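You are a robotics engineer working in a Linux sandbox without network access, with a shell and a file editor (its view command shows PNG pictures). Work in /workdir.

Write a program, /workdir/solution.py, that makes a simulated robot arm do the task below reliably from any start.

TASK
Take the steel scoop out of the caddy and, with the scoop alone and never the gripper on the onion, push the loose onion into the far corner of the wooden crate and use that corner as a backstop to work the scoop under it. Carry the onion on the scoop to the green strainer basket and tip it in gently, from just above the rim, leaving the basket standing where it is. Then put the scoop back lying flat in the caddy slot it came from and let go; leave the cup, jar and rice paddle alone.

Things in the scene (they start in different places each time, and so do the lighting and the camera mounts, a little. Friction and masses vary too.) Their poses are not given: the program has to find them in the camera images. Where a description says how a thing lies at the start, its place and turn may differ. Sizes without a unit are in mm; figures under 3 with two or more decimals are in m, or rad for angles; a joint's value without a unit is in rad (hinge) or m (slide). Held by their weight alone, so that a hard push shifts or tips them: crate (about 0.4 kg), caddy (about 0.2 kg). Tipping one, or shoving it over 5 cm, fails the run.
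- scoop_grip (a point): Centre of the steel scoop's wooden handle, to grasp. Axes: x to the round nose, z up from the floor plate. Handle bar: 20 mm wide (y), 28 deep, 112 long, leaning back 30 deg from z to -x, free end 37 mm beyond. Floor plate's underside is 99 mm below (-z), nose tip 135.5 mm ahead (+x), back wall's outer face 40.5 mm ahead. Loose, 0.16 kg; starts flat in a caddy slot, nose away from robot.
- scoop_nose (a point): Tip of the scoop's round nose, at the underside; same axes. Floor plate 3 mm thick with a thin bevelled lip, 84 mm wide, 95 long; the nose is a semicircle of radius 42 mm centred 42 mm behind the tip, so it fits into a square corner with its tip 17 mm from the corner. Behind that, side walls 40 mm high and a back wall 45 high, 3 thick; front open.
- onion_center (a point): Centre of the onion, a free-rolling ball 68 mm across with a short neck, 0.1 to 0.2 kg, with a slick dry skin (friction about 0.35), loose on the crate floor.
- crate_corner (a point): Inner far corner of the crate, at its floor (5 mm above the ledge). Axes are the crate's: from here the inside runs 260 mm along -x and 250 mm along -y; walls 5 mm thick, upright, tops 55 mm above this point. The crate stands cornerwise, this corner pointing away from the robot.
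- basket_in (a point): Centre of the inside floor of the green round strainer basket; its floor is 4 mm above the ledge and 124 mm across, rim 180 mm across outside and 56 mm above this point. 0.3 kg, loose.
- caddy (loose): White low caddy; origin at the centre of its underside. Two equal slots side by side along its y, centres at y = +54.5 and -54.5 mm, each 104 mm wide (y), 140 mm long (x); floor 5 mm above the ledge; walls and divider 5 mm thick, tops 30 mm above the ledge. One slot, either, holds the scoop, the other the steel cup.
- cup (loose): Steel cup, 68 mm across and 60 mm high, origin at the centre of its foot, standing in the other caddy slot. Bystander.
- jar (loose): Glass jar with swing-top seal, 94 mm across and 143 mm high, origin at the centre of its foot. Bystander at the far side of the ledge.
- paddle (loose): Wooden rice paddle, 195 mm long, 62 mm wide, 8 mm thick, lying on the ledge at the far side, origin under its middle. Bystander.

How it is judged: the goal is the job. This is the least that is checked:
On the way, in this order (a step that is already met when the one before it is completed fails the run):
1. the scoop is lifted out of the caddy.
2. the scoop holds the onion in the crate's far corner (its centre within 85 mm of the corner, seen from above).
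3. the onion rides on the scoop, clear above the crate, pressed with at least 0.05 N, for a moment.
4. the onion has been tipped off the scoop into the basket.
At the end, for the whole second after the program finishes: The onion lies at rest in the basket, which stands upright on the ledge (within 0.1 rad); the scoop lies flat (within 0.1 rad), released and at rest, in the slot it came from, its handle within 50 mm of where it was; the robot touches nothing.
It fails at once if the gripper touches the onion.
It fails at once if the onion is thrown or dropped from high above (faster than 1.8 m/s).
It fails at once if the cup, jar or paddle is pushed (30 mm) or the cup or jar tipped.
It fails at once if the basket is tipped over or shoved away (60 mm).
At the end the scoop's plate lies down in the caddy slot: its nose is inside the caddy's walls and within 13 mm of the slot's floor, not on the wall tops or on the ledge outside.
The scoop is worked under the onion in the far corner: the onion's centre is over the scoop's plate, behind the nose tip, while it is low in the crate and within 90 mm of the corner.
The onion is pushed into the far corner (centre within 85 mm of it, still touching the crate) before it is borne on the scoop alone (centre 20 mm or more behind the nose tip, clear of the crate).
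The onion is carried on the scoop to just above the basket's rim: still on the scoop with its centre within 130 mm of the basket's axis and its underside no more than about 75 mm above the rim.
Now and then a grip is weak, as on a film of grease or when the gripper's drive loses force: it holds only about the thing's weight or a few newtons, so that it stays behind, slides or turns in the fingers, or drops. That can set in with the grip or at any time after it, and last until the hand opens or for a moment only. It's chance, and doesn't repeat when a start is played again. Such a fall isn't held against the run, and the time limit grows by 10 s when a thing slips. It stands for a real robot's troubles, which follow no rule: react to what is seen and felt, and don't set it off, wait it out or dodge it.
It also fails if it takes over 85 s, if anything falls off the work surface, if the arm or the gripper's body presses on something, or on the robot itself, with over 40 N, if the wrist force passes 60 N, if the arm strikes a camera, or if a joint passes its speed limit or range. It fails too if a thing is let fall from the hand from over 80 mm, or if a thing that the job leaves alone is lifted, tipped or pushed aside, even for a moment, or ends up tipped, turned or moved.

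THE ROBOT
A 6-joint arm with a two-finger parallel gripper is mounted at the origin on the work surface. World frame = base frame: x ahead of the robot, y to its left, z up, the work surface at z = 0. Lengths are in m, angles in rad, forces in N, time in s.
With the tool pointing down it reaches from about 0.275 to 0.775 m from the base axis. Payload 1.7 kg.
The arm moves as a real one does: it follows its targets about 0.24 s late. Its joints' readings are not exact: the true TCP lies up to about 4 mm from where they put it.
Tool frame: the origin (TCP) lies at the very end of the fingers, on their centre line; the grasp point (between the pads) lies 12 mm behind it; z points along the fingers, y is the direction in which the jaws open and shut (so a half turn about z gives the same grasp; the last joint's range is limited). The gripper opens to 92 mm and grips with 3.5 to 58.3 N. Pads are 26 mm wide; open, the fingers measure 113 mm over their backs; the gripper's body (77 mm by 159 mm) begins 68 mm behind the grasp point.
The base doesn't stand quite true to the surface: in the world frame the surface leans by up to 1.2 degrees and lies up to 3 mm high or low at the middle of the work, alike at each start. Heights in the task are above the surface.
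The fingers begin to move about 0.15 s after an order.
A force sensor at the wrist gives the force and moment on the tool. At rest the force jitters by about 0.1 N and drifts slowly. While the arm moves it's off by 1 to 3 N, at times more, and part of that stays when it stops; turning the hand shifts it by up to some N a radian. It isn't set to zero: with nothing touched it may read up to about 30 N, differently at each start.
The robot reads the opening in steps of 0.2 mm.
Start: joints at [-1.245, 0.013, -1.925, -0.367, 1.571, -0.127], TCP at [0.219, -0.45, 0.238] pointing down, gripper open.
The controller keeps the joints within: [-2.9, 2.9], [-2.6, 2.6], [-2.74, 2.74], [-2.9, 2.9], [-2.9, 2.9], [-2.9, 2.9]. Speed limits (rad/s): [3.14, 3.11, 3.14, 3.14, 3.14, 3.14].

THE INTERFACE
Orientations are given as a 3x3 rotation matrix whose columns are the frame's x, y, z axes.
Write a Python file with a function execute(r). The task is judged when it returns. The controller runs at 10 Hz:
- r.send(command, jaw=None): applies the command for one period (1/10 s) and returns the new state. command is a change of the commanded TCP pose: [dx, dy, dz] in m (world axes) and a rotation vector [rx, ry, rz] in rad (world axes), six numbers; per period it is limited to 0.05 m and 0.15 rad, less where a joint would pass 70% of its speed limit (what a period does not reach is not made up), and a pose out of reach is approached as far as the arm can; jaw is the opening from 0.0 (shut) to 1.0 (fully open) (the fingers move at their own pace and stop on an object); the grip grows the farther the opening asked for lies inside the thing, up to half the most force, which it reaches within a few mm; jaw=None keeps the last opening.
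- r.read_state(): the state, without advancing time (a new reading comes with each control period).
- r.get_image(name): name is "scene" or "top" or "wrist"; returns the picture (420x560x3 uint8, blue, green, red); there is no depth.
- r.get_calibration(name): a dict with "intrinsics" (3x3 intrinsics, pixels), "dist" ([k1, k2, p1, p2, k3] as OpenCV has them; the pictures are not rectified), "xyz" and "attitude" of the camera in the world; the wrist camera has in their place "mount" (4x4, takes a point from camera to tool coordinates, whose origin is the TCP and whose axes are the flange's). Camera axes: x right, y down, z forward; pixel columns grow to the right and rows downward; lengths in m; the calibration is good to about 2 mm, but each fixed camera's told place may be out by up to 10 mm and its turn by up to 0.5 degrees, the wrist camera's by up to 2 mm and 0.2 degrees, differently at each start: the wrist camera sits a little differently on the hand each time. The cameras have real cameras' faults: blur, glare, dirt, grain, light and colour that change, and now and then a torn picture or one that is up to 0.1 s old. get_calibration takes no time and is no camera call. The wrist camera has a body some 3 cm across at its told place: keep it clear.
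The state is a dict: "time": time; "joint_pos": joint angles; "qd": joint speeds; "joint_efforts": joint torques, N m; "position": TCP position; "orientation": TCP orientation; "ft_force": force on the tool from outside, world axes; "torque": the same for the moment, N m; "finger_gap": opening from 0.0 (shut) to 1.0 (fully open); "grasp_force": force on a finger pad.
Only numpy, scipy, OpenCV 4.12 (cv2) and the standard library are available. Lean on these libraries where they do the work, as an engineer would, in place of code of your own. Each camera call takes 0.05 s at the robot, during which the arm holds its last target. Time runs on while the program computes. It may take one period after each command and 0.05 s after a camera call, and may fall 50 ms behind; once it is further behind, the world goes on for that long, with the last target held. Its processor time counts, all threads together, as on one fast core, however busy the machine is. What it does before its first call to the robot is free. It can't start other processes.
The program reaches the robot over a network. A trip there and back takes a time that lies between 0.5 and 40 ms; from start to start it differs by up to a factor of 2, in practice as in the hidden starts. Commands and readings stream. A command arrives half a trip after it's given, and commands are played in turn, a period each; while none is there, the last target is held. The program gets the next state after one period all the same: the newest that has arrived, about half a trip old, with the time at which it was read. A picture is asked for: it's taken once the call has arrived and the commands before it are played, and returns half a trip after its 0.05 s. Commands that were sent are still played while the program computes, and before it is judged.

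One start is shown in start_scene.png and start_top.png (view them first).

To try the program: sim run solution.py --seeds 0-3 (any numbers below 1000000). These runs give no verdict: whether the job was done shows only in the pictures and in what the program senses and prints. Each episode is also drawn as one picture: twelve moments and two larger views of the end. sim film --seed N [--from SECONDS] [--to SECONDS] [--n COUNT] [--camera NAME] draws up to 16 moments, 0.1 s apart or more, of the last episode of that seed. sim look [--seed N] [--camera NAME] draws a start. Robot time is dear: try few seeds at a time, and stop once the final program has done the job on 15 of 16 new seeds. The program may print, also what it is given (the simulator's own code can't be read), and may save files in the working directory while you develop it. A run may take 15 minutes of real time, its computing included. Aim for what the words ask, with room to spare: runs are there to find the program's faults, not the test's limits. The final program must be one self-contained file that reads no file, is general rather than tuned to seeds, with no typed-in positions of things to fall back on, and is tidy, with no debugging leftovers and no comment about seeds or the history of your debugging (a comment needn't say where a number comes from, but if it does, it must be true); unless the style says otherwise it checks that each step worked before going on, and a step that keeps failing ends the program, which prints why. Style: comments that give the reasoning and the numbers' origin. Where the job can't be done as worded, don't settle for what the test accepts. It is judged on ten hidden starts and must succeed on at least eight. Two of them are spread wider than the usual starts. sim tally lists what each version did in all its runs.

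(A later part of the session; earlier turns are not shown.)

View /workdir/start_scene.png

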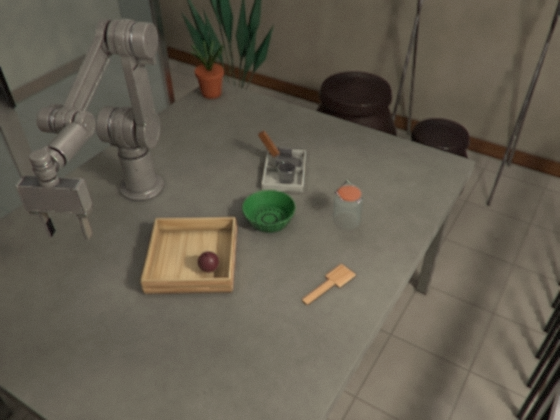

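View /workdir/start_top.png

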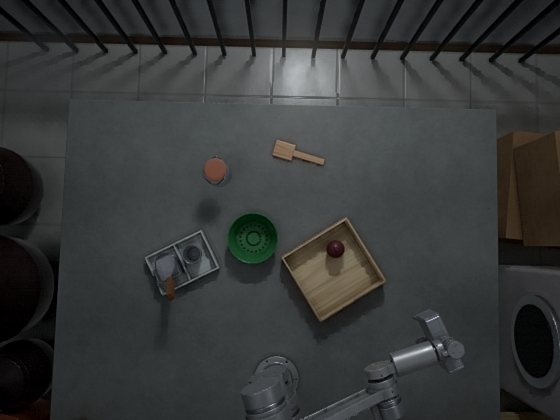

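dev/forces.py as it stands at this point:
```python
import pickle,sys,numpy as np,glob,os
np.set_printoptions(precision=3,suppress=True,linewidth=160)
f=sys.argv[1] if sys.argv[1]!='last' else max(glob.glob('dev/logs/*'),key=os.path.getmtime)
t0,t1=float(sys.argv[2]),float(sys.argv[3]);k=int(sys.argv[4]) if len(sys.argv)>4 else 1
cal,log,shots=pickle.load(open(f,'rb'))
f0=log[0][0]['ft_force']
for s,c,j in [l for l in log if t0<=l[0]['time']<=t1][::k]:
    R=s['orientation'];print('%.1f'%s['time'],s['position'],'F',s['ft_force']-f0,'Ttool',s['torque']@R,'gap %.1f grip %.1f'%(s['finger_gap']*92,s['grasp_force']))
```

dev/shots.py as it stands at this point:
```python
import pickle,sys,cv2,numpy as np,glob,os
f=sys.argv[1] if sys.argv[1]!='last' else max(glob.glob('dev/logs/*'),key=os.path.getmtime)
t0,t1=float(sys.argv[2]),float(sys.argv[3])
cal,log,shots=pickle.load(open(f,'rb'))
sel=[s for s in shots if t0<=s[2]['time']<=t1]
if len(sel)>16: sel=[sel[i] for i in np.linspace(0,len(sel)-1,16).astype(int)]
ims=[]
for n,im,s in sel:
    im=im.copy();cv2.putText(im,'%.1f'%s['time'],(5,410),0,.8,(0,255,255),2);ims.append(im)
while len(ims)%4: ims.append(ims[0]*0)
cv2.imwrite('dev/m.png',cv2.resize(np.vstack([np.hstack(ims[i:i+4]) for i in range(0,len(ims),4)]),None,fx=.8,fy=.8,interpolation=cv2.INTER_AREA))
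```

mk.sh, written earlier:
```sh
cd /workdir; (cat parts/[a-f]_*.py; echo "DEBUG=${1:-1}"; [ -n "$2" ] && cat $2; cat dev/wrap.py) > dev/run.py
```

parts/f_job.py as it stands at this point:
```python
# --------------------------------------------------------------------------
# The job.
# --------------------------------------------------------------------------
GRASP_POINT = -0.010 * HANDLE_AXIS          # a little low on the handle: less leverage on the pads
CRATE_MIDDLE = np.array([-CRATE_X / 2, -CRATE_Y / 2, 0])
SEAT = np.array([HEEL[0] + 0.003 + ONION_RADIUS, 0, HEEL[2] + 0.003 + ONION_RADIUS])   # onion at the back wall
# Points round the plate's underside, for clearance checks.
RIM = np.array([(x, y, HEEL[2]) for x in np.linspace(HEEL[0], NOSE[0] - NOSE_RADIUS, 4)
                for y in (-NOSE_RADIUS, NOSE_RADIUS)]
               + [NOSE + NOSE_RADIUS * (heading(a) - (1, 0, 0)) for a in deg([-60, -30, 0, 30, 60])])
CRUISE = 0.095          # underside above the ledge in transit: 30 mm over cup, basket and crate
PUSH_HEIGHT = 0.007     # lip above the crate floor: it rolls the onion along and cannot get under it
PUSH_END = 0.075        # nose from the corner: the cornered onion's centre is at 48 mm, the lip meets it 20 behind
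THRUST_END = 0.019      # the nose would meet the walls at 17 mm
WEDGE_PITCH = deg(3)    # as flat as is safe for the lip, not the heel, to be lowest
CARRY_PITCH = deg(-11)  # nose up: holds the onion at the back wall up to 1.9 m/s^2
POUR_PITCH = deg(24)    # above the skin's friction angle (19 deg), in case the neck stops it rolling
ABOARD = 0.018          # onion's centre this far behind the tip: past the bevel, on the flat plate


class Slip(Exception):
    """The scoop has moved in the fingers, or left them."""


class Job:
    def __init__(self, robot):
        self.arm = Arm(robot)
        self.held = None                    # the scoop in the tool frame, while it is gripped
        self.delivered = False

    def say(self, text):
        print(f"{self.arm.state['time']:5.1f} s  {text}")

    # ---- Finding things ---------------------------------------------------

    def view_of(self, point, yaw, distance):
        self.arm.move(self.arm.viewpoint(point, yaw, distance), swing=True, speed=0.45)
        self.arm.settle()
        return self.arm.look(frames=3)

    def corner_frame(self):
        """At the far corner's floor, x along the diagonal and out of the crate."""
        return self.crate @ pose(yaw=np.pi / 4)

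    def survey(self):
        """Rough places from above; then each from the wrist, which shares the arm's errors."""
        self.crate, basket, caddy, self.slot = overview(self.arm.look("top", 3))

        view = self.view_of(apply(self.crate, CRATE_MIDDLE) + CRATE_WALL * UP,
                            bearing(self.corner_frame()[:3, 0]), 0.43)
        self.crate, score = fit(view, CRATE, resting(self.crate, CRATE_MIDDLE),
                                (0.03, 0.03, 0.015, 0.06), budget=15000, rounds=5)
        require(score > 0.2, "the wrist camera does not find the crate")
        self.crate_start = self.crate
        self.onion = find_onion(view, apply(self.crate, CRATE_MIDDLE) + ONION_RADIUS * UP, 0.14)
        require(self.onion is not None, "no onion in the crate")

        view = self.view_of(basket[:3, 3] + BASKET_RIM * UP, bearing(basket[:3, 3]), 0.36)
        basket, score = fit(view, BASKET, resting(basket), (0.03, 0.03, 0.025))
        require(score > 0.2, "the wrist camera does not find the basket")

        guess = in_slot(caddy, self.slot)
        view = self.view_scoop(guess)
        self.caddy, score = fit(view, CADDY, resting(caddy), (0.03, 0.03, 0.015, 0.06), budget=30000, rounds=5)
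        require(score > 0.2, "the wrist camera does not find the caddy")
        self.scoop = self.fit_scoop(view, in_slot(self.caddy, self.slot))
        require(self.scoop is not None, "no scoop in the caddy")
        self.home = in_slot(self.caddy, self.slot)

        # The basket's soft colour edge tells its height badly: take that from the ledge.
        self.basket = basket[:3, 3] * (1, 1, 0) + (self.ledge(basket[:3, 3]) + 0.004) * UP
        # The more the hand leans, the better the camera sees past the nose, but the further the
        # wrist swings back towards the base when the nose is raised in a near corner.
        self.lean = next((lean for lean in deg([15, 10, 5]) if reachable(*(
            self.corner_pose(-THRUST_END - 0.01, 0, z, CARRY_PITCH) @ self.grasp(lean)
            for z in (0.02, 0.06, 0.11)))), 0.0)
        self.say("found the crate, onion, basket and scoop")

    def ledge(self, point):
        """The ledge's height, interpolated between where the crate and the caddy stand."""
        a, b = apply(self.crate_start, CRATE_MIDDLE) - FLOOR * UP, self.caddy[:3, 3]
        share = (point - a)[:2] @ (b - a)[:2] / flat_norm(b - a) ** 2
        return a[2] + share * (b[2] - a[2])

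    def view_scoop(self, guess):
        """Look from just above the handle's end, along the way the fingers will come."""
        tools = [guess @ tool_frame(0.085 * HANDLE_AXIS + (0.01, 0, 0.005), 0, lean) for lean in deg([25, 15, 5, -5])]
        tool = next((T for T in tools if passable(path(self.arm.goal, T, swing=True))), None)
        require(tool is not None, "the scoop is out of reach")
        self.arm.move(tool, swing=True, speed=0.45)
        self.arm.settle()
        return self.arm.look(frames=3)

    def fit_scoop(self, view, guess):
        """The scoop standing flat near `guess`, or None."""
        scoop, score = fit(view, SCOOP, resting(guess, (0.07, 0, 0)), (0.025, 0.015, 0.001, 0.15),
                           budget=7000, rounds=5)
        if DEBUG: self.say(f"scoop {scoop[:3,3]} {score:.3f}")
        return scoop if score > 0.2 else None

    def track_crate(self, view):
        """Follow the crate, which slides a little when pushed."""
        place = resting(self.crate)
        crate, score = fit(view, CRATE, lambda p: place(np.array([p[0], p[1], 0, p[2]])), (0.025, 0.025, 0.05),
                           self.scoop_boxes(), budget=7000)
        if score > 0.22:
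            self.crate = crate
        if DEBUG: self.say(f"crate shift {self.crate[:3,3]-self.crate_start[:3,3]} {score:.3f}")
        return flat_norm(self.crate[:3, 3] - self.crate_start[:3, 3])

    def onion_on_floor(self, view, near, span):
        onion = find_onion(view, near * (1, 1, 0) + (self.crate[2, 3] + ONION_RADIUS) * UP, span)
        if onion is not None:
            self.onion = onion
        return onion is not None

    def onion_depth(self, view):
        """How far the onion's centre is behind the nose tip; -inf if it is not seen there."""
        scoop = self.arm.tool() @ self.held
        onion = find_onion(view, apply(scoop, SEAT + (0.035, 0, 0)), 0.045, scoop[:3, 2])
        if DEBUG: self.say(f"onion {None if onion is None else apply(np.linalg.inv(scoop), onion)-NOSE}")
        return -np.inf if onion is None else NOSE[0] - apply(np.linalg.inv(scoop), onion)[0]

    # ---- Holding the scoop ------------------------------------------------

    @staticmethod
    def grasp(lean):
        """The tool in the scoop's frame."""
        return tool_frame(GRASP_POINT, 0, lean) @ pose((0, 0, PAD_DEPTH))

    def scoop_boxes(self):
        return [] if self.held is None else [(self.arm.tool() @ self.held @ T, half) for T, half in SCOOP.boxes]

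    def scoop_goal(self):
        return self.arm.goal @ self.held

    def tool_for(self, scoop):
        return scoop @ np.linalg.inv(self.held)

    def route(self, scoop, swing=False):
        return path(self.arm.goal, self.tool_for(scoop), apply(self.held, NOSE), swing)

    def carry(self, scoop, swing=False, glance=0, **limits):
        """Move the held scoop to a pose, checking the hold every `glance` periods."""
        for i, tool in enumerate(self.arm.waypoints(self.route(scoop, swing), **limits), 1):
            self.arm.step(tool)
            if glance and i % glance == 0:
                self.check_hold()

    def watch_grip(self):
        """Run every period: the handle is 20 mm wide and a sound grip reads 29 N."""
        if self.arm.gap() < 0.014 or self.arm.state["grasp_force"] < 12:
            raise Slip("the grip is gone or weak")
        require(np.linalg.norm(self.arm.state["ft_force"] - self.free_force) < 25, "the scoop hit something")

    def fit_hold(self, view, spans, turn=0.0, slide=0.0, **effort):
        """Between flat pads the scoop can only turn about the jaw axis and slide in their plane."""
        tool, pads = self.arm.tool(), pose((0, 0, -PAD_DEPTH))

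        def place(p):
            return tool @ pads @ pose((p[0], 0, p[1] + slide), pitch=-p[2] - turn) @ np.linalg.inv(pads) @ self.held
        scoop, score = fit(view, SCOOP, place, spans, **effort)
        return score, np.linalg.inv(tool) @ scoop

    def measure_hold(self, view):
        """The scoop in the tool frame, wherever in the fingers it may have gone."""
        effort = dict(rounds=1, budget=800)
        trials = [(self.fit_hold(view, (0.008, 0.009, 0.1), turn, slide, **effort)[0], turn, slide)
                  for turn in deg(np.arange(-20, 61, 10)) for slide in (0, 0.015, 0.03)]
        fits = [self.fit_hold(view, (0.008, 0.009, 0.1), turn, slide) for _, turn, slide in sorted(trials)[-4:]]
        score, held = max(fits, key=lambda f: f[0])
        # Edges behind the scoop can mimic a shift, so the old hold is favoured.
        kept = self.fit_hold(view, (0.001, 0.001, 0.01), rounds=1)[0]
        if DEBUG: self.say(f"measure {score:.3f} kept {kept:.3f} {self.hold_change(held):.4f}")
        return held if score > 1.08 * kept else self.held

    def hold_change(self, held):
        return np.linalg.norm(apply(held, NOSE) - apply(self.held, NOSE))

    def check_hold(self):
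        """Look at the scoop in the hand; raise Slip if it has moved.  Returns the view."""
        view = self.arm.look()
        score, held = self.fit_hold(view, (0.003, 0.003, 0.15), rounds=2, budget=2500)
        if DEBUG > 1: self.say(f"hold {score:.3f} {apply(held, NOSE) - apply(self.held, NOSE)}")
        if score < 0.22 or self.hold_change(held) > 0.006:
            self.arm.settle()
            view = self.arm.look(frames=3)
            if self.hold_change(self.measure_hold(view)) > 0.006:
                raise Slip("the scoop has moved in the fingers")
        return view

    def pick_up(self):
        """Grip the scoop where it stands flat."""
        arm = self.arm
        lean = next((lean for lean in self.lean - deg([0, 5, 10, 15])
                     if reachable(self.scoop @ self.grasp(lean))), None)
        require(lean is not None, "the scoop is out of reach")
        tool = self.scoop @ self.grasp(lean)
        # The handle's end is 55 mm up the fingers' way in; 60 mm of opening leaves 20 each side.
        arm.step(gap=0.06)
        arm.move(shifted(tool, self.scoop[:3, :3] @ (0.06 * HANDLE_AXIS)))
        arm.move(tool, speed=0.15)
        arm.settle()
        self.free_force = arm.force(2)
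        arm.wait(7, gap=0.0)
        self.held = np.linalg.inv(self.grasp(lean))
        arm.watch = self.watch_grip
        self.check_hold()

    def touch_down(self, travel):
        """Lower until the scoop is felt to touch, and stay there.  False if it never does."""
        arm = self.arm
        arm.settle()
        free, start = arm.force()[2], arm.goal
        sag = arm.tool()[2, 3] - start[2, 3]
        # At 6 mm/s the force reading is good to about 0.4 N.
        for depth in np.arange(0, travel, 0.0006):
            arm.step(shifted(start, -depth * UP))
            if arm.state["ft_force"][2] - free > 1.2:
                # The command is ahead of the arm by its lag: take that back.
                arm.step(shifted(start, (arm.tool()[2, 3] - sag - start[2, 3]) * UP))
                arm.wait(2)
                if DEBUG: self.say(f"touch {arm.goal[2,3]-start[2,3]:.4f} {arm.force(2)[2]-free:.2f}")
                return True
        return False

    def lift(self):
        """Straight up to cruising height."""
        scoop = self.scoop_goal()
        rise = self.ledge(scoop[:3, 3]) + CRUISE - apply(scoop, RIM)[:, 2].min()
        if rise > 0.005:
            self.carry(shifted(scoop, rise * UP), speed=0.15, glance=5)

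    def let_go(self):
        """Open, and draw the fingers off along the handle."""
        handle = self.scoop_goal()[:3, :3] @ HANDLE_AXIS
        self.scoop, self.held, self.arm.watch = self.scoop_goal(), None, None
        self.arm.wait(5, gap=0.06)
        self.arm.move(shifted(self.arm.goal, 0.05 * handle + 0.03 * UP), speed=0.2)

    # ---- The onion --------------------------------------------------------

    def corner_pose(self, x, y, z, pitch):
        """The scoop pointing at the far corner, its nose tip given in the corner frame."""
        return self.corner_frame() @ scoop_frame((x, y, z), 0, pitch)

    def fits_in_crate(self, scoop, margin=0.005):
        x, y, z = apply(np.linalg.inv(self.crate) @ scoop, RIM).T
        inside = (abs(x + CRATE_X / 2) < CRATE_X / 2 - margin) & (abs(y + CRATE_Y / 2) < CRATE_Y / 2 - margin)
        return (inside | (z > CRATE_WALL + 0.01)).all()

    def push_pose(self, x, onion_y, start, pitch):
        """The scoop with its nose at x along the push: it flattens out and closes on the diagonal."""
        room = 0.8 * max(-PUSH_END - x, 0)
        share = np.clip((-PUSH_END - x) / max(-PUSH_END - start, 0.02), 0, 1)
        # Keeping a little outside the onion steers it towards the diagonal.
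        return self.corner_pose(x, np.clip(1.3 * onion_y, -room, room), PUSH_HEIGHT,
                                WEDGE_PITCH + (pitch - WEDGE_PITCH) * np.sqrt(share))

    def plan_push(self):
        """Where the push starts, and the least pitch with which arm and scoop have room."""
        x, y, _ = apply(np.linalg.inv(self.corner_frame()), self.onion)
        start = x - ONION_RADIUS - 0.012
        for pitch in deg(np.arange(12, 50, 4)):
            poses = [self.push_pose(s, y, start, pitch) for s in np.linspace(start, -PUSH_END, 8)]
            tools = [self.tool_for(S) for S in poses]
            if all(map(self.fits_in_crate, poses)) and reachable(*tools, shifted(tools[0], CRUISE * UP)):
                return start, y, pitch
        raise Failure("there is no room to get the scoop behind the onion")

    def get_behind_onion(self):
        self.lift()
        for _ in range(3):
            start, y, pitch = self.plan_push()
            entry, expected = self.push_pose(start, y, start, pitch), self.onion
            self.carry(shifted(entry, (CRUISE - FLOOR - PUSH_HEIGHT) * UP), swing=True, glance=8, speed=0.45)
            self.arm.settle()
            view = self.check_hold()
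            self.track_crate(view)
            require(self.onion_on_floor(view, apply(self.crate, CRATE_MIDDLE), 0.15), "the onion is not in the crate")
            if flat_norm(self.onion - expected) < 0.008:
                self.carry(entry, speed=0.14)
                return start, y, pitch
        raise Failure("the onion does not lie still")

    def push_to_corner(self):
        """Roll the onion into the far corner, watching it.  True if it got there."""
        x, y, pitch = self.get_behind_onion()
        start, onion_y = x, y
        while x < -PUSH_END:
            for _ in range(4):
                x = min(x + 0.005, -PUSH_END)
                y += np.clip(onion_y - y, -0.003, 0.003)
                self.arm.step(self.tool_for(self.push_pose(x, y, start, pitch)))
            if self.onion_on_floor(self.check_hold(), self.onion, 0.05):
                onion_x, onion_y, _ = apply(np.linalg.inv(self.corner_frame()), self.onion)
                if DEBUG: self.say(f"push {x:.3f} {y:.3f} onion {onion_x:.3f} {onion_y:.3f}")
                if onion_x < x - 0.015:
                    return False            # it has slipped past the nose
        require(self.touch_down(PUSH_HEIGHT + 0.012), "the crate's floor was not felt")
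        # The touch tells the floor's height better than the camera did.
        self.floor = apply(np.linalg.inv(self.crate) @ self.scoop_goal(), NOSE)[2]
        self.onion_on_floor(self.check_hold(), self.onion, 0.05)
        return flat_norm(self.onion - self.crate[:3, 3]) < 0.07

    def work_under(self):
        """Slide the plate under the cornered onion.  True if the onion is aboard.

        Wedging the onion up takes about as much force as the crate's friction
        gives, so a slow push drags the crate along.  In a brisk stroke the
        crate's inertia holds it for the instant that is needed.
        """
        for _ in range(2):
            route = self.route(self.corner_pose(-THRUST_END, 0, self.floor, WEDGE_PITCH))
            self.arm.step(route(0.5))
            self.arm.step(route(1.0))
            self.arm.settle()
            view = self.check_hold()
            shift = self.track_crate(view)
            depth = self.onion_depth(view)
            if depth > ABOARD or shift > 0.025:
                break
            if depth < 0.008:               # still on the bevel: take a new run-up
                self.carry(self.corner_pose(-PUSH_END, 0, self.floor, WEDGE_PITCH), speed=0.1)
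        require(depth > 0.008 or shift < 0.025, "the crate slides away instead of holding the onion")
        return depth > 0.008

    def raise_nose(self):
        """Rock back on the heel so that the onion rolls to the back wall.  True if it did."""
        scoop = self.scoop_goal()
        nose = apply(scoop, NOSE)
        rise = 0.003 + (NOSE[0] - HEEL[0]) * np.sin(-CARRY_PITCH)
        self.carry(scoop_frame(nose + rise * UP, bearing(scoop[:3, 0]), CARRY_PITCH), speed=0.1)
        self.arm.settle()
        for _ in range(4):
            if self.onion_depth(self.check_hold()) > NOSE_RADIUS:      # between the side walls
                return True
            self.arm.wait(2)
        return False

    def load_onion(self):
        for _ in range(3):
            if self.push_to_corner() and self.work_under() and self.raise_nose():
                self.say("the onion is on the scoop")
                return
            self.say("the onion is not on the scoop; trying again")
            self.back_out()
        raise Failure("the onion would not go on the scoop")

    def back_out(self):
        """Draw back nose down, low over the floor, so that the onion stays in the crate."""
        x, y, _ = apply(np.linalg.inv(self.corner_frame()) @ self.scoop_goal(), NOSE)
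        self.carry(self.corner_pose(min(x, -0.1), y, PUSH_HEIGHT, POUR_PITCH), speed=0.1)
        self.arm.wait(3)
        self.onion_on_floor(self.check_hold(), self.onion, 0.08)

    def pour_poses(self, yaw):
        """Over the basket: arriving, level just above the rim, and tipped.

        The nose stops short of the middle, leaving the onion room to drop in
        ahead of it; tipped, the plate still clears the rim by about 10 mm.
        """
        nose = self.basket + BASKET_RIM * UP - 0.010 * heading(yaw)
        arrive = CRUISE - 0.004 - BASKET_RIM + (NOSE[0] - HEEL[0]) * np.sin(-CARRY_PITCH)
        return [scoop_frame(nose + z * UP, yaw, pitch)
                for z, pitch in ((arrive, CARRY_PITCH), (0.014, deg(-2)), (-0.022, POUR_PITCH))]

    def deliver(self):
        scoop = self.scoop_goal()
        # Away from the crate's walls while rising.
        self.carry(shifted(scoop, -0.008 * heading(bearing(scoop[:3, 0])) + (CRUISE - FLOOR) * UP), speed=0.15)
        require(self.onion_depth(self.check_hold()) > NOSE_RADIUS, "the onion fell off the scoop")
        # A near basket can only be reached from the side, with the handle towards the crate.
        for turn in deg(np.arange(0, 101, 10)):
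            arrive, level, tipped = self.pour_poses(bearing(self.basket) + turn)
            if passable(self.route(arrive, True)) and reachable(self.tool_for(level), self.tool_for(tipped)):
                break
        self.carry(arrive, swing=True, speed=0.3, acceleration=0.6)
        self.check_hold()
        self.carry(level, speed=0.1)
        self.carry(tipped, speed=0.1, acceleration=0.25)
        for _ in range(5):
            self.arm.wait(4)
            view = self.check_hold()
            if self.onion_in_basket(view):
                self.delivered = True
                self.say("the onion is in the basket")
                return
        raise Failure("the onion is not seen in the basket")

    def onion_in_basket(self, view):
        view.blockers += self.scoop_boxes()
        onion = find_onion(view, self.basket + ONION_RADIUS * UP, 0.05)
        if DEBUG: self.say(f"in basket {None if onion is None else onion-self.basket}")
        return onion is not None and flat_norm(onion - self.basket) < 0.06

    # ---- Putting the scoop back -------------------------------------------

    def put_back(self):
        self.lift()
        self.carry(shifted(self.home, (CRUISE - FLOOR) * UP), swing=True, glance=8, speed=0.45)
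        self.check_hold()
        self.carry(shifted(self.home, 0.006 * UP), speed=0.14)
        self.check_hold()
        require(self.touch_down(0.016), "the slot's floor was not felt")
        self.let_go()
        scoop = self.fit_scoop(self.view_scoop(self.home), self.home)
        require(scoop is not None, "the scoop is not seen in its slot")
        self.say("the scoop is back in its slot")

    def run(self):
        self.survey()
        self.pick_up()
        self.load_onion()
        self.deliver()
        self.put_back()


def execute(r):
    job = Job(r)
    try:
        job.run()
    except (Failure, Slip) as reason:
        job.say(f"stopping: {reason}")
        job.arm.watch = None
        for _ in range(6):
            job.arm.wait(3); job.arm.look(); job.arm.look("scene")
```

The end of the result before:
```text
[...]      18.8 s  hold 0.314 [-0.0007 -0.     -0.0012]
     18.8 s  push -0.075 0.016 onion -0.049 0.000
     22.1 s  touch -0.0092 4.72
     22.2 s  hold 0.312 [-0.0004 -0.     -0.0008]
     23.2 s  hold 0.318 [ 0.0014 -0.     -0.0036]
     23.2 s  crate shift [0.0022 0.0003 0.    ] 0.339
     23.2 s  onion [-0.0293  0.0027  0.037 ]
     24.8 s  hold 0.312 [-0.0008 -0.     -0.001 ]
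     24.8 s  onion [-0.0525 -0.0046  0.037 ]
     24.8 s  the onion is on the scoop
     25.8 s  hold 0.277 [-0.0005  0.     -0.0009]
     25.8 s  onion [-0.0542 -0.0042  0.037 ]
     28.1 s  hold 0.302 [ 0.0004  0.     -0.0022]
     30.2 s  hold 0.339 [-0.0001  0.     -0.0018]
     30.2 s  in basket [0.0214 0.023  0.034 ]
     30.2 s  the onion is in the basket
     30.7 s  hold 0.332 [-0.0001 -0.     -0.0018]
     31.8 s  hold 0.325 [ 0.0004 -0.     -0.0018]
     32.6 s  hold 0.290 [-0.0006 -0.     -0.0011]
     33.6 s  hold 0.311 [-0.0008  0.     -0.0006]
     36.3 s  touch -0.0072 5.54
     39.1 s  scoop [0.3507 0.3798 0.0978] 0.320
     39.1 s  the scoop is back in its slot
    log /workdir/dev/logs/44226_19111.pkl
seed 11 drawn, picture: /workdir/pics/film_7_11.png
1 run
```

```bash
cd /workdir; python3 dev/forces.py last 19 24 1; python3 dev/forces.py last 34.5 37; python3 dev/shots.py last 18.5 40; sim film --seed 11 --from 27.6 --to 30.6 --n 16 --camera wrist
```

View /workdir/dev/m.png

```text
19.0 [ 0.365 -0.205  0.098] F [-0.009 -0.072 -1.448] Ttool [-0.02  -0.262 -0.032] gap 20.0 grip 29.1
19.1 [ 0.365 -0.206  0.099] F [-0.03   0.217 -1.54 ] Ttool [-0.01  -0.296 -0.023] gap 20.0 grip 29.1
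19.2 [ 0.365 -0.206  0.099] F [-0.04   0.197 -1.068] Ttool [-0.001 -0.28  -0.032] gap 20.0 grip 29.1
19.3 [ 0.364 -0.205  0.098] F [ 0.495  0.412 -1.125] Ttool [-0.008 -0.279 -0.026] gap 20.0 grip 29.1
19.4 [ 0.364 -0.205  0.098] F [ 0.02   0.288 -1.501] Ttool [-0.007 -0.284 -0.019] gap 20.0 grip 29.1
19.5 [ 0.364 -0.205  0.098] F [ 0.24   0.289 -1.483] Ttool [-0.006 -0.285 -0.032] gap 20.0 grip 29.1
19.6 [ 0.364 -0.205  0.098] F [ 0.189  0.273 -1.373] Ttool [ 0.001 -0.286 -0.021] gap 20.0 grip 29.1
19.7 [ 0.364 -0.205  0.098] F [ 0.311  0.165 -1.483] Ttool [-0.01  -0.282 -0.036] gap 20.0 grip 29.1
19.8 [ 0.364 -0.205  0.098] F [ 0.341  0.088 -1.47 ] Ttool [-0.002 -0.286 -0.023] gap 20.0 grip 29.1
19.9 [ 0.364 -0.205  0.098] F [ 0.253  0.046 -1.275] Ttool [-0.007 -0.297 -0.027] gap 20.0 grip 29.1
20.0 [ 0.364 -0.205  0.098] F [ 0.126  0.181 -1.449] Ttool [-0.005 -0.268 -0.025] gap 20.0 grip 29.1
20.1 [ 0.364 -0.205  0.097] F [ 0.167 -0.087 -1.658] Ttool [-0.024 -0.289 -0.03 ] gap 20.0 grip 29.1
20.2 [ 0.364 -0.205  0.097] F [ 0.595  0.095 -1.119] Ttool [-0.001 -0.277 -0.044] gap 20.0 grip 29.1
20.3 [ 0.364 -0.205  0.096] F [ 0.05   0.112 -1.259] Ttool [-0.024 -0.292 -0.023] gap 20.0 grip 29.1
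20.4 [ 0.364 -0.205  0.095] F [ 0.254 -0.213 -1.214] Ttool [-0.015 -0.279 -0.032] gap 20.0 grip 29.1
20.5 [ 0.364 -0.205  0.095] F [-0.036  0.29  -1.436] Ttool [-0.001 -0.281 -0.026] gap 20.0 grip 29.1
20.6 [ 0.364 -0.205  0.094] F [-0.029 -0.101 -1.384] Ttool [-0.021 -0.306 -0.03 ] gap 20.0 grip 29.1
20.7 [ 0.364 -0.205  0.094] F [-0.093  0.056 -1.527] Ttool [-0.014 -0.29  -0.033] gap 20.0 grip 29.1
20.8 [ 0.364 -0.205  0.093] F [-0.043  0.261 -1.26 ] Ttool [-0.009 -0.276 -0.032] gap 20.0 grip 29.1
20.9 [ 0.364 -0.205  0.092] F [-0.43  -0.182 -1.326] Ttool [ 0.001 -0.294 -0.029] gap 20.0 grip 29.1
21.0 [ 0.364 -0.205  0.092] F [-0.293  0.059 -0.966] Ttool [-0.006 -0.28  -0.032] gap 20.0 grip 29.1
21.1 [ 0.364 -0.205  0.091] F [-0.15   0.211 -1.443] Ttool [-0.005 -0.27  -0.045] gap 20.0 grip 29.1
21.2 [ 0.364 -0.205  0.091] F [ 0.409  0.363 -1.132] Ttool [-0.004 -0.278 -0.035] gap 20.0 grip 29.1
21.3 [ 0.364 -0.205  0.09 ] F [ 0.48   0.24  -0.966] Ttool [-0.01  -0.279 -0.03 ] gap 20.0 grip 29.1
21.4 [ 0.364 -0.205  0.089] F [ 0.136  0.004 -1.253] Ttool [-0.007 -0.276 -0.027] gap 20.0 grip 29.1
21.5 [ 0.364 -0.205  0.089] F [ 0.239 -0.061 -1.365] Ttool [-0.011 -0.262 -0.033] gap 20.0 grip 29.1
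21.6 [ 0.364 -0.205  0.088] F [-0.234  0.066 -0.022] Ttool [-0.004 -0.152 -0.019] gap 20.0 grip 29.1
21.7 [ 0.364 -0.205  0.088] F [-0.933  0.636  1.497] Ttool [-0.006 -0.007 -0.039] gap 20.0 grip 29.1
21.8 [ 0.364 -0.205  0.088] F [-0.904  0.544  2.731] Ttool [-0.009  0.104 -0.044] gap 20.0 grip 29.1
21.9 [ 0.364 -0.205  0.088] F [-0.927  0.7    2.69 ] Ttool [-0.002  0.107 -0.041] gap 20.0 grip 29.1
22.0 [ 0.364 -0.205  0.088] F [-1.381  0.838  4.065] Ttool [-0.057  0.333 -0.04 ] gap 20.0 grip 29.1
22.1 [ 0.364 -0.205  0.088] F [ 0.75  -0.437  2.482] Ttool [-0.079  0.618 -0.019] gap 20.0 grip 29.1
22.3 [ 0.364 -0.205  0.088] F [ 0.619 -0.171  1.795] Ttool [-0.063  0.44  -0.019] gap 20.0 grip 29.1
22.4 [ 0.367 -0.207  0.088] F [-2.402  0.79  -0.453] Ttool [ 0.006 -0.235 -0.036] gap 20.0 grip 29.1
22.5 [ 0.382 -0.215  0.089] F [-3.01   0.88  -2.603] Ttool [ 0.046 -0.9   -0.078] gap 20.0 grip 29.2
22.6 [ 0.399 -0.223  0.089] F [ 1.383 -0.421 -2.945] Ttool [-0.023 -0.425 -0.037] gap 20.0 grip 29.1
22.7 [ 0.407 -0.226  0.088] F [-0.802 -0.605 -1.996] Ttool [-0.051 -0.343 -0.031] gap 20.0 grip 29.1
22.8 [ 0.411 -0.227  0.088] F [-0.917 -0.101 -1.185] Ttool [-0.082 -0.357 -0.012] gap 20.0 grip 29.1
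22.9 [ 0.413 -0.227  0.088] F [-0.425  0.079 -0.989] Ttool [-0.092 -0.385 -0.008] gap 20.0 grip 29.2
23.0 [ 0.414 -0.227  0.088] F [-0.453  0.469 -0.834] Ttool [-0.093 -0.397 -0.007] gap 20.0 grip 29.1
23.1 [ 0.415 -0.227  0.088] F [-1.046  0.052 -0.958] Ttool [-0.077 -0.38  -0.009] gap 20.0 grip 29.1
23.2 [ 0.415 -0.227  0.088] F [-0.927  0.025 -1.049] Ttool [-0.097 -0.395 -0.014] gap 20.0 grip 29.1
23.4 [ 0.415 -0.227  0.088] F [-0.69   0.016 -0.894] Ttool [-0.073 -0.388 -0.002] gap 20.0 grip 29.1
23.5 [ 0.416 -0.227  0.088] F [ 0.145  0.611 -2.94 ] Ttool [ 0.045 -0.545 -0.042] gap 20.0 grip 29.1
23.6 [ 0.416 -0.226  0.089] F [ 0.118  0.447 -3.687] Ttool [-0.009 -0.597 -0.035] gap 20.0 grip 29.1
23.7 [ 0.415 -0.225  0.088] F [-0.568 -0.14  -2.961] Ttool [ 0.003 -0.584 -0.056] gap 20.0 grip 29.1
23.8 [ 0.413 -0.224  0.086] F [ 0.171  0.645 -3.054] Ttool [-0.009 -0.633 -0.017] gap 20.0 grip 29.1
23.9 [ 0.41  -0.222  0.083] F [-0.434  0.319 -1.982] Ttool [-0.012 -0.694 -0.028] gap 20.0 grip 29.1
24.0 [ 0.406 -0.221  0.079] F [-0.167 -0.361 -3.369] Ttool [-0.006 -0.751 -0.029] gap 20.0 grip 29.1
34.5 [0.359 0.384 0.083] F [-0.085  0.087 -1.119] Ttool [-0.041 -0.334 -0.067] gap 20.0 grip 29.1
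34.6 [0.359 0.384 0.083] F [-0.03   0.289 -1.12 ] Ttool [-0.007 -0.34  -0.065] gap 20.0 grip 29.1
34.7 [0.359 0.383 0.083] F [ 0.044  0.381 -1.538] Ttool [-0.033 -0.337 -0.055] gap 20.0 grip 29.1
34.8 [0.359 0.383 0.082] F [ 0.332  0.273 -1.057] Ttool [-0.032 -0.329 -0.06 ] gap 20.0 grip 29.1
34.9 [0.359 0.383 0.082] F [ 0.427  0.043 -1.148] Ttool [-0.02  -0.332 -0.057] gap 20.0 grip 29.1
35.0 [0.359 0.383 0.081] F [ 0.257  0.192 -1.326] Ttool [-0.023 -0.351 -0.071] gap 20.0 grip 29.1
35.1 [0.359 0.383 0.081] F [ 0.253  0.679 -1.135] Ttool [-0.017 -0.354 -0.055] gap 20.0 grip 29.1
35.2 [0.359 0.383 0.08 ] F [ 0.118  0.955 -1.158] Ttool [-0.042 -0.327 -0.05 ] gap 20.0 grip 29.1
35.3 [0.359 0.383 0.079] F [ 0.283  0.078 -1.378] Ttool [-0.017 -0.333 -0.067] gap 20.0 grip 29.1
35.4 [0.359 0.383 0.079] F [-0.14   0.21  -1.643] Ttool [-0.024 -0.338 -0.059] gap 20.0 grip 29.1
35.5 [0.359 0.383 0.078] F [ 0.356  0.167 -1.599] Ttool [-0.024 -0.33  -0.053] gap 20.0 grip 29.1
35.6 [0.359 0.383 0.077] F [-0.043  0.456 -1.294] Ttool [-0.031 -0.357 -0.051] gap 20.0 grip 29.1
35.7 [0.359 0.383 0.077] F [-0.257  0.645 -0.888] Ttool [-0.028 -0.331 -0.067] gap 20.0 grip 29.1
35.8 [0.359 0.383 0.076] F [-0.293  0.034  1.16 ] Ttool [-0.118 -0.158 -0.052] gap 20.0 grip 29.2
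35.9 [0.359 0.383 0.076] F [-1.064 -0.034  4.281] Ttool [-0.253 -0.044 -0.063] gap 20.0 grip 29.2
36.0 [0.359 0.384 0.076] F [-0.477 -0.71   3.499] Ttool [-0.362 -0.045 -0.047] gap 20.0 grip 29.2
36.1 [0.359 0.384 0.076] F [-0.435 -0.775  3.219] Ttool [-0.378 -0.066 -0.054] gap 20.0 grip 29.2
36.2 [0.359 0.384 0.076] F [-0.585 -0.641  3.438] Ttool [-0.363 -0.056 -0.061] gap 20.0 grip 29.2
36.3 [0.359 0.384 0.076] F [-1.217 -0.326  5.307] Ttool [-0.288 -0.013 -0.081] gap 20.0 grip 29.2
36.4 [0.359 0.384 0.076] F [-1.351 -0.386  5.458] Ttool [-0.323 -0.001 -0.062] gap 20.0 grip 29.2
36.5 [0.359 0.384 0.076] F [0.527 0.362 0.295] Ttool [-0.022 -0.153 -0.064] gap 22.9 grip 0.0
36.6 [0.359 0.383 0.076] F [ 0.056  0.013 -0.077] Ttool [-0.042 -0.177 -0.064] gap 44.5 grip 0.0
36.7 [0.359 0.383 0.076] F [0.095 0.236 0.317] Ttool [-0.026 -0.181 -0.057] gap 58.1 grip 0.0
36.8 [0.359 0.383 0.076] F [0.128 0.141 0.21 ] Ttool [-0.013 -0.176 -0.055] gap 59.7 grip 0.0
36.9 [0.359 0.383 0.076] F [ 0.136 -0.028  0.183] Ttool [-0.019 -0.168 -0.05 ] gap 59.9 grip 0.0
picture: /workdir/pics/part_1_11.png
```

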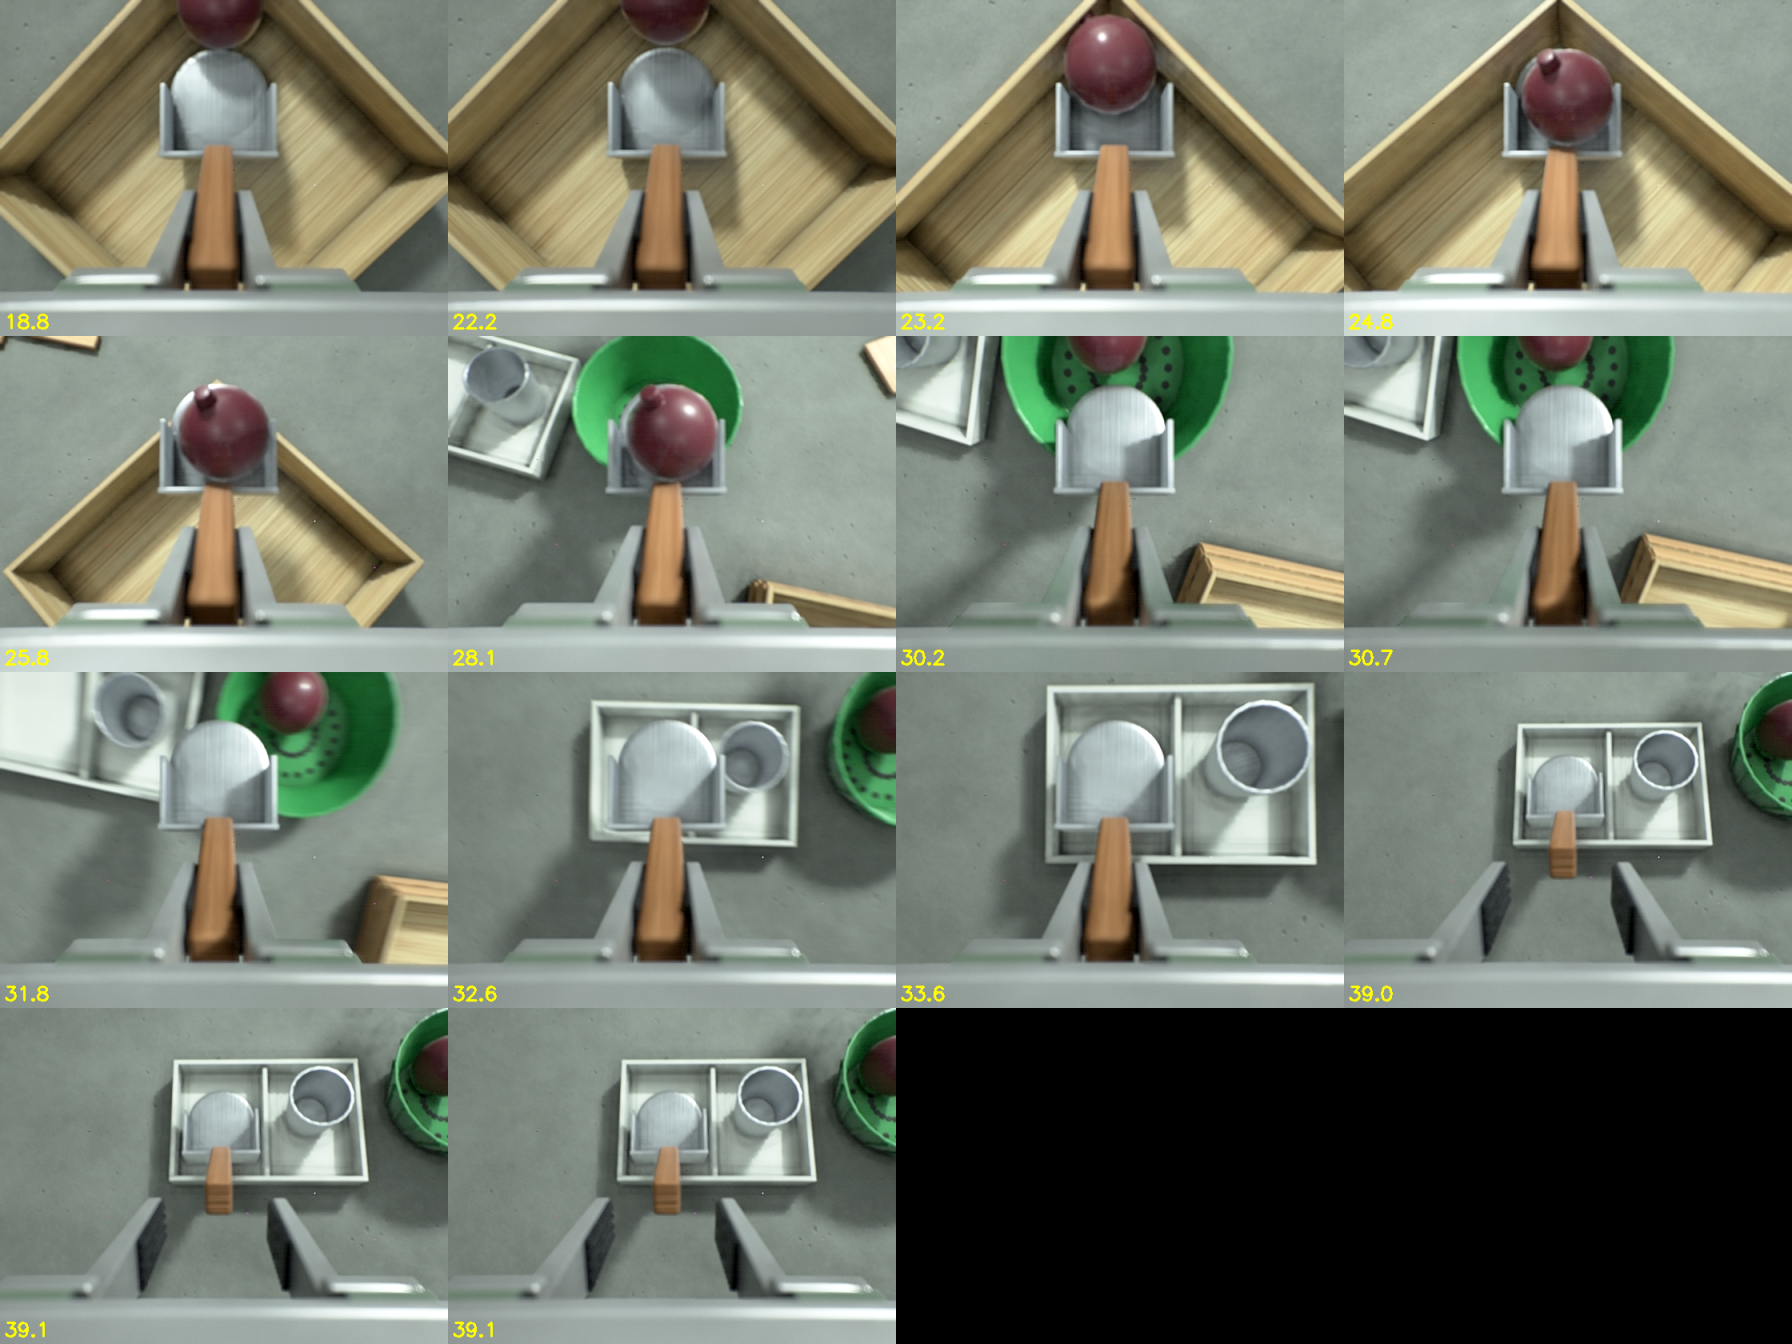

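```bash
cd /workdir; python3 - <<'E'
p='parts/f_job.py'; s=open(p).read()
s=s.replace("""its lag: take that back.
                arm.step(shifted(start, (arm.tool()[2, 3] - sag - start[2, 3]) * UP))""","""its lag: take that back, and a little
                # more, as the contact is stiff (about 8 N/mm).
                arm.step(shifted(start, (arm.tool()[2, 3] - sag - start[2, 3] + 0.0003) * UP))""")
open(p,'w').write(s)
E
sh dev/mk.sh 1; sim run dev/run.py --seeds 1-6
```

```text
seed 1: ran (37.54 s, 1.66 s of it while the program computed)
  peaks (forces smoothed over 0.04 s; joint_speed as a share of its limit): {'wrist_N': 4.08, 'joint_speed': 0.35}
  printed:
      8.0 s  scoop [0.4136 0.4185 0.0965] 0.320
      8.0 s  found the crate, onion, basket and scoop
     15.6 s  crate shift [ 0.0006 -0.0008  0.    ] 0.360
     17.2 s  push -0.161 0.003 onion -0.127 0.003
     18.2 s  measure 0.250 kept 0.256 0.0110
     18.2 s  push -0.141 0.003 onion -0.107 0.002
     18.9 s  push -0.121 0.002 onion -0.100 0.002
     19.3 s  push -0.101 0.002 onion -0.084 0.002
     19.8 s  push -0.081 0.002 onion -0.063 0.002
     20.2 s  push -0.075 0.002 onion -0.049 -0.000
     23.2 s  touch -0.0089 4.29
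     24.3 s  crate shift [ 0.0044 -0.0006  0.    ] 0.366
     24.3 s  onion [-0.0263 -0.0005  0.037 ]
     25.6 s  onion [-0.0528 -0.0026  0.037 ]
     25.6 s  the onion is on the scoop
     26.7 s  onion [-0.0535 -0.0031  0.037 ]
     31.0 s  in basket [0.0361 0.0166 0.034 ]
     31.0 s  the onion is in the basket
     33.4 s  measure 0.218 kept 0.196 0.0061
     33.4 s  stopping: the scoop has moved in the fingers
    log /workdir/dev/logs/43449_19173.pkl
seed 2: ran (39.64 s, 1.23 s of it while the program computed)
  peaks (forces smoothed over 0.04 s; joint_speed as a share of its limit): {'wrist_N': 6.42, 'joint_speed': 0.43}
  printed:
      7.4 s  scoop [0.424  0.3408 0.0958] 0.313
      7.4 s  found the crate, onion, basket and scoop
     14.7 s  crate shift [-0.0003 -0.0007  0.    ] 0.308
     16.3 s  push -0.141 0.005 onion -0.109 0.004
     16.7 s  push -0.121 0.004 onion -0.103 0.005
     17.2 s  push -0.101 0.005 onion -0.085 0.005
     17.7 s  push -0.081 0.005 onion -0.064 0.004
     18.1 s  push -0.075 0.004 onion -0.045 0.000
     21.1 s  touch -0.0089 4.29
     22.3 s  crate shift [ 0.0049 -0.0009  0.    ] 0.318
     22.3 s  onion [-0.0251  0.0017  0.037 ]
     23.7 s  onion [-0.0525 -0.0046  0.037 ]
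     23.7 s  the onion is on the scoop
     24.8 s  onion [-0.0534 -0.0046  0.037 ]
     29.3 s  in basket [0.0022 0.0255 0.034 ]
     29.3 s  the onion is in the basket
     35.4 s  touch -0.0049 7.71
     38.2 s  scoop [0.4105 0.3354 0.0946] 0.305
     38.2 s  the scoop is back in its slot
    log /workdir/dev/logs/44929_19169.pkl
seed 3: ran (42.48 s, 1.19 s of it while the program computed)
  peaks (forces smoothed over 0.04 s; joint_speed as a share of its limit): {'wrist_N': 6.32, 'joint_speed': 0.38}
  printed:
      8.4 s  scoop [0.3731 0.3657 0.0965] 0.312
      8.4 s  found the crate, onion, basket and scoop
     16.2 s  crate shift [ 0.0008 -0.0009  0.    ] 0.294
     17.8 s  push -0.164 0.012 onion -0.133 0.012
     18.2 s  push -0.144 0.012 onion -0.125 0.010
     18.7 s  push -0.124 0.010 onion -0.107 0.008
     19.2 s  push -0.104 0.008 onion -0.085 0.004
     19.6 s  push -0.084 0.004 onion -0.064 -0.000
     20.1 s  push -0.075 -0.000 onion -0.046 -0.001
     23.3 s  touch -0.0095 4.14
     24.4 s  crate shift [ 0.0035 -0.0009  0.    ] 0.343
     24.4 s  onion [-0.0267  0.0009  0.037 ]
     25.9 s  onion [-0.052  -0.0043  0.037 ]
     25.9 s  the onion is on the scoop
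     26.9 s  onion [-0.0509 -0.0028  0.037 ]
     31.4 s  in basket [0.0311 0.0021 0.034 ]
     31.4 s  the onion is in the basket
     38.3 s  touch -0.0068 7.13
     41.1 s  scoop [0.3625 0.3642 0.0965] 0.313
     41.1 s  the scoop is back in its slot
    log /workdir/dev/logs/46290_19171.pkl
seed 4: ran (40.22 s, 1.29 s of it while the program computed)
  peaks (forces smoothed over 0.04 s; joint_speed as a share of its limit): {'wrist_N': 5.93, 'joint_speed': 0.38}
  printed:
      7.9 s  scoop [0.3753 0.3912 0.0962] 0.303
      7.9 s  found the crate, onion, basket and scoop
     15.5 s  crate shift [ 0.0004 -0.0007  0.    ] 0.305
     17.1 s  push -0.150 -0.005 onion -0.119 -0.007
     17.5 s  push -0.130 -0.007 onion -0.112 -0.005
     18.0 s  push -0.110 -0.005 onion -0.094 -0.005
     18.5 s  push -0.090 -0.005 onion -0.073 -0.004
     18.9 s  push -0.075 -0.004 onion -0.047 -0.004
     22.0 s  touch -0.0083 4.60
     23.2 s  crate shift [ 0.0037 -0.0012  0.    ] 0.347
     23.2 s  onion [-0.0268  0.0002  0.037 ]
     24.5 s  onion [-0.0526 -0.0043  0.037 ]
     24.5 s  the onion is on the scoop
     25.6 s  onion [-0.0532 -0.0037  0.037 ]
     30.0 s  in basket [0.0261 0.0075 0.034 ]
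     30.0 s  the onion is in the basket
     36.0 s  touch -0.0057 6.86
     38.9 s  scoop [0.3683 0.384  0.0949] 0.312
     38.9 s  the scoop is back in its slot
    log /workdir/dev/logs/43786_19170.pkl
seed 5: ran (29.81 s, 1.51 s of it while the program computed)
  peaks (forces smoothed over 0.04 s; joint_speed as a share of its limit): {'wrist_N': 3.43, 'joint_speed': 0.31}
  printed:
      8.3 s  scoop [0.3759 0.3689 0.0955] 0.329
      8.3 s  found the crate, onion, basket and scoop
     14.4 s  measure 0.330 kept 0.293 0.0037
     16.9 s  crate shift [ 0.0006 -0.0005  0.    ] 0.335
     18.4 s  push -0.166 0.009 onion -0.136 0.009
     18.9 s  push -0.146 0.009 onion -0.126 0.010
     19.4 s  push -0.126 0.010 onion -0.106 0.010
     19.8 s  push -0.106 0.010 onion -0.085 0.008
     20.3 s  push -0.086 0.008 onion -0.061 0.007
     20.8 s  push -0.075 0.007 onion -0.049 0.001
     24.3 s  touch -0.0112 4.26
     25.7 s  measure 0.340 kept 0.313 0.0077
     25.7 s  stopping: the scoop has moved in the fingers
    log /workdir/dev/logs/44832_19200.pkl
seed 6: ran (40.33 s, 1.42 s of it while the program computed)
  peaks (forces smoothed over 0.04 s; joint_speed as a share of its limit): {'wrist_N': 6.73, 'joint_speed': 0.43}
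  printed:
      7.4 s  scoop [0.5319 0.1581 0.0975] 0.278
      7.4 s  found the crate, onion, basket and scoop
     14.5 s  crate shift [ 0.0011 -0.001   0.    ] 0.305
     16.1 s  push -0.132 -0.010 onion -0.101 -0.008
     16.5 s  push -0.112 -0.008 onion -0.096 -0.010
     17.7 s  measure 0.293 kept 0.273 0.0084
     17.7 s  push -0.092 -0.010 onion -0.064 -0.008
     18.4 s  push -0.075 -0.008 onion -0.053 -0.004
     21.6 s  touch -0.0090 4.26
     22.8 s  crate shift [ 0.0056 -0.002   0.    ] 0.277
     22.8 s  onion [-0.0251  0.0002  0.037 ]
     24.1 s  onion [-0.0519 -0.0044  0.037 ]
     24.1 s  the onion is on the scoop
     25.2 s  onion [-0.0533 -0.0045  0.037 ]
     29.7 s  in basket [0.0005 0.0274 0.034 ]
     29.7 s  the onion is in the basket
     36.2 s  touch -0.0061 7.60
     39.0 s  scoop [0.5257 0.1609 0.0968] 0.260
     39.0 s  the scoop is back in its slot
    log /workdir/dev/logs/47343_19204.pkl
seed 1 drawn, picture: /workdir/pics/film_13_1.png
seed 2 drawn, picture: /workdir/pics/film_13_2.png
seed 3 drawn, picture: /workdir/pics/film_13_3.png
seed 4 drawn, picture: /workdir/pics/film_13_4.png
seed 5 drawn, picture: /workdir/pics/film_13_5.png
seed 6 drawn, picture: /workdir/pics/film_13_6.png
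6 run
```

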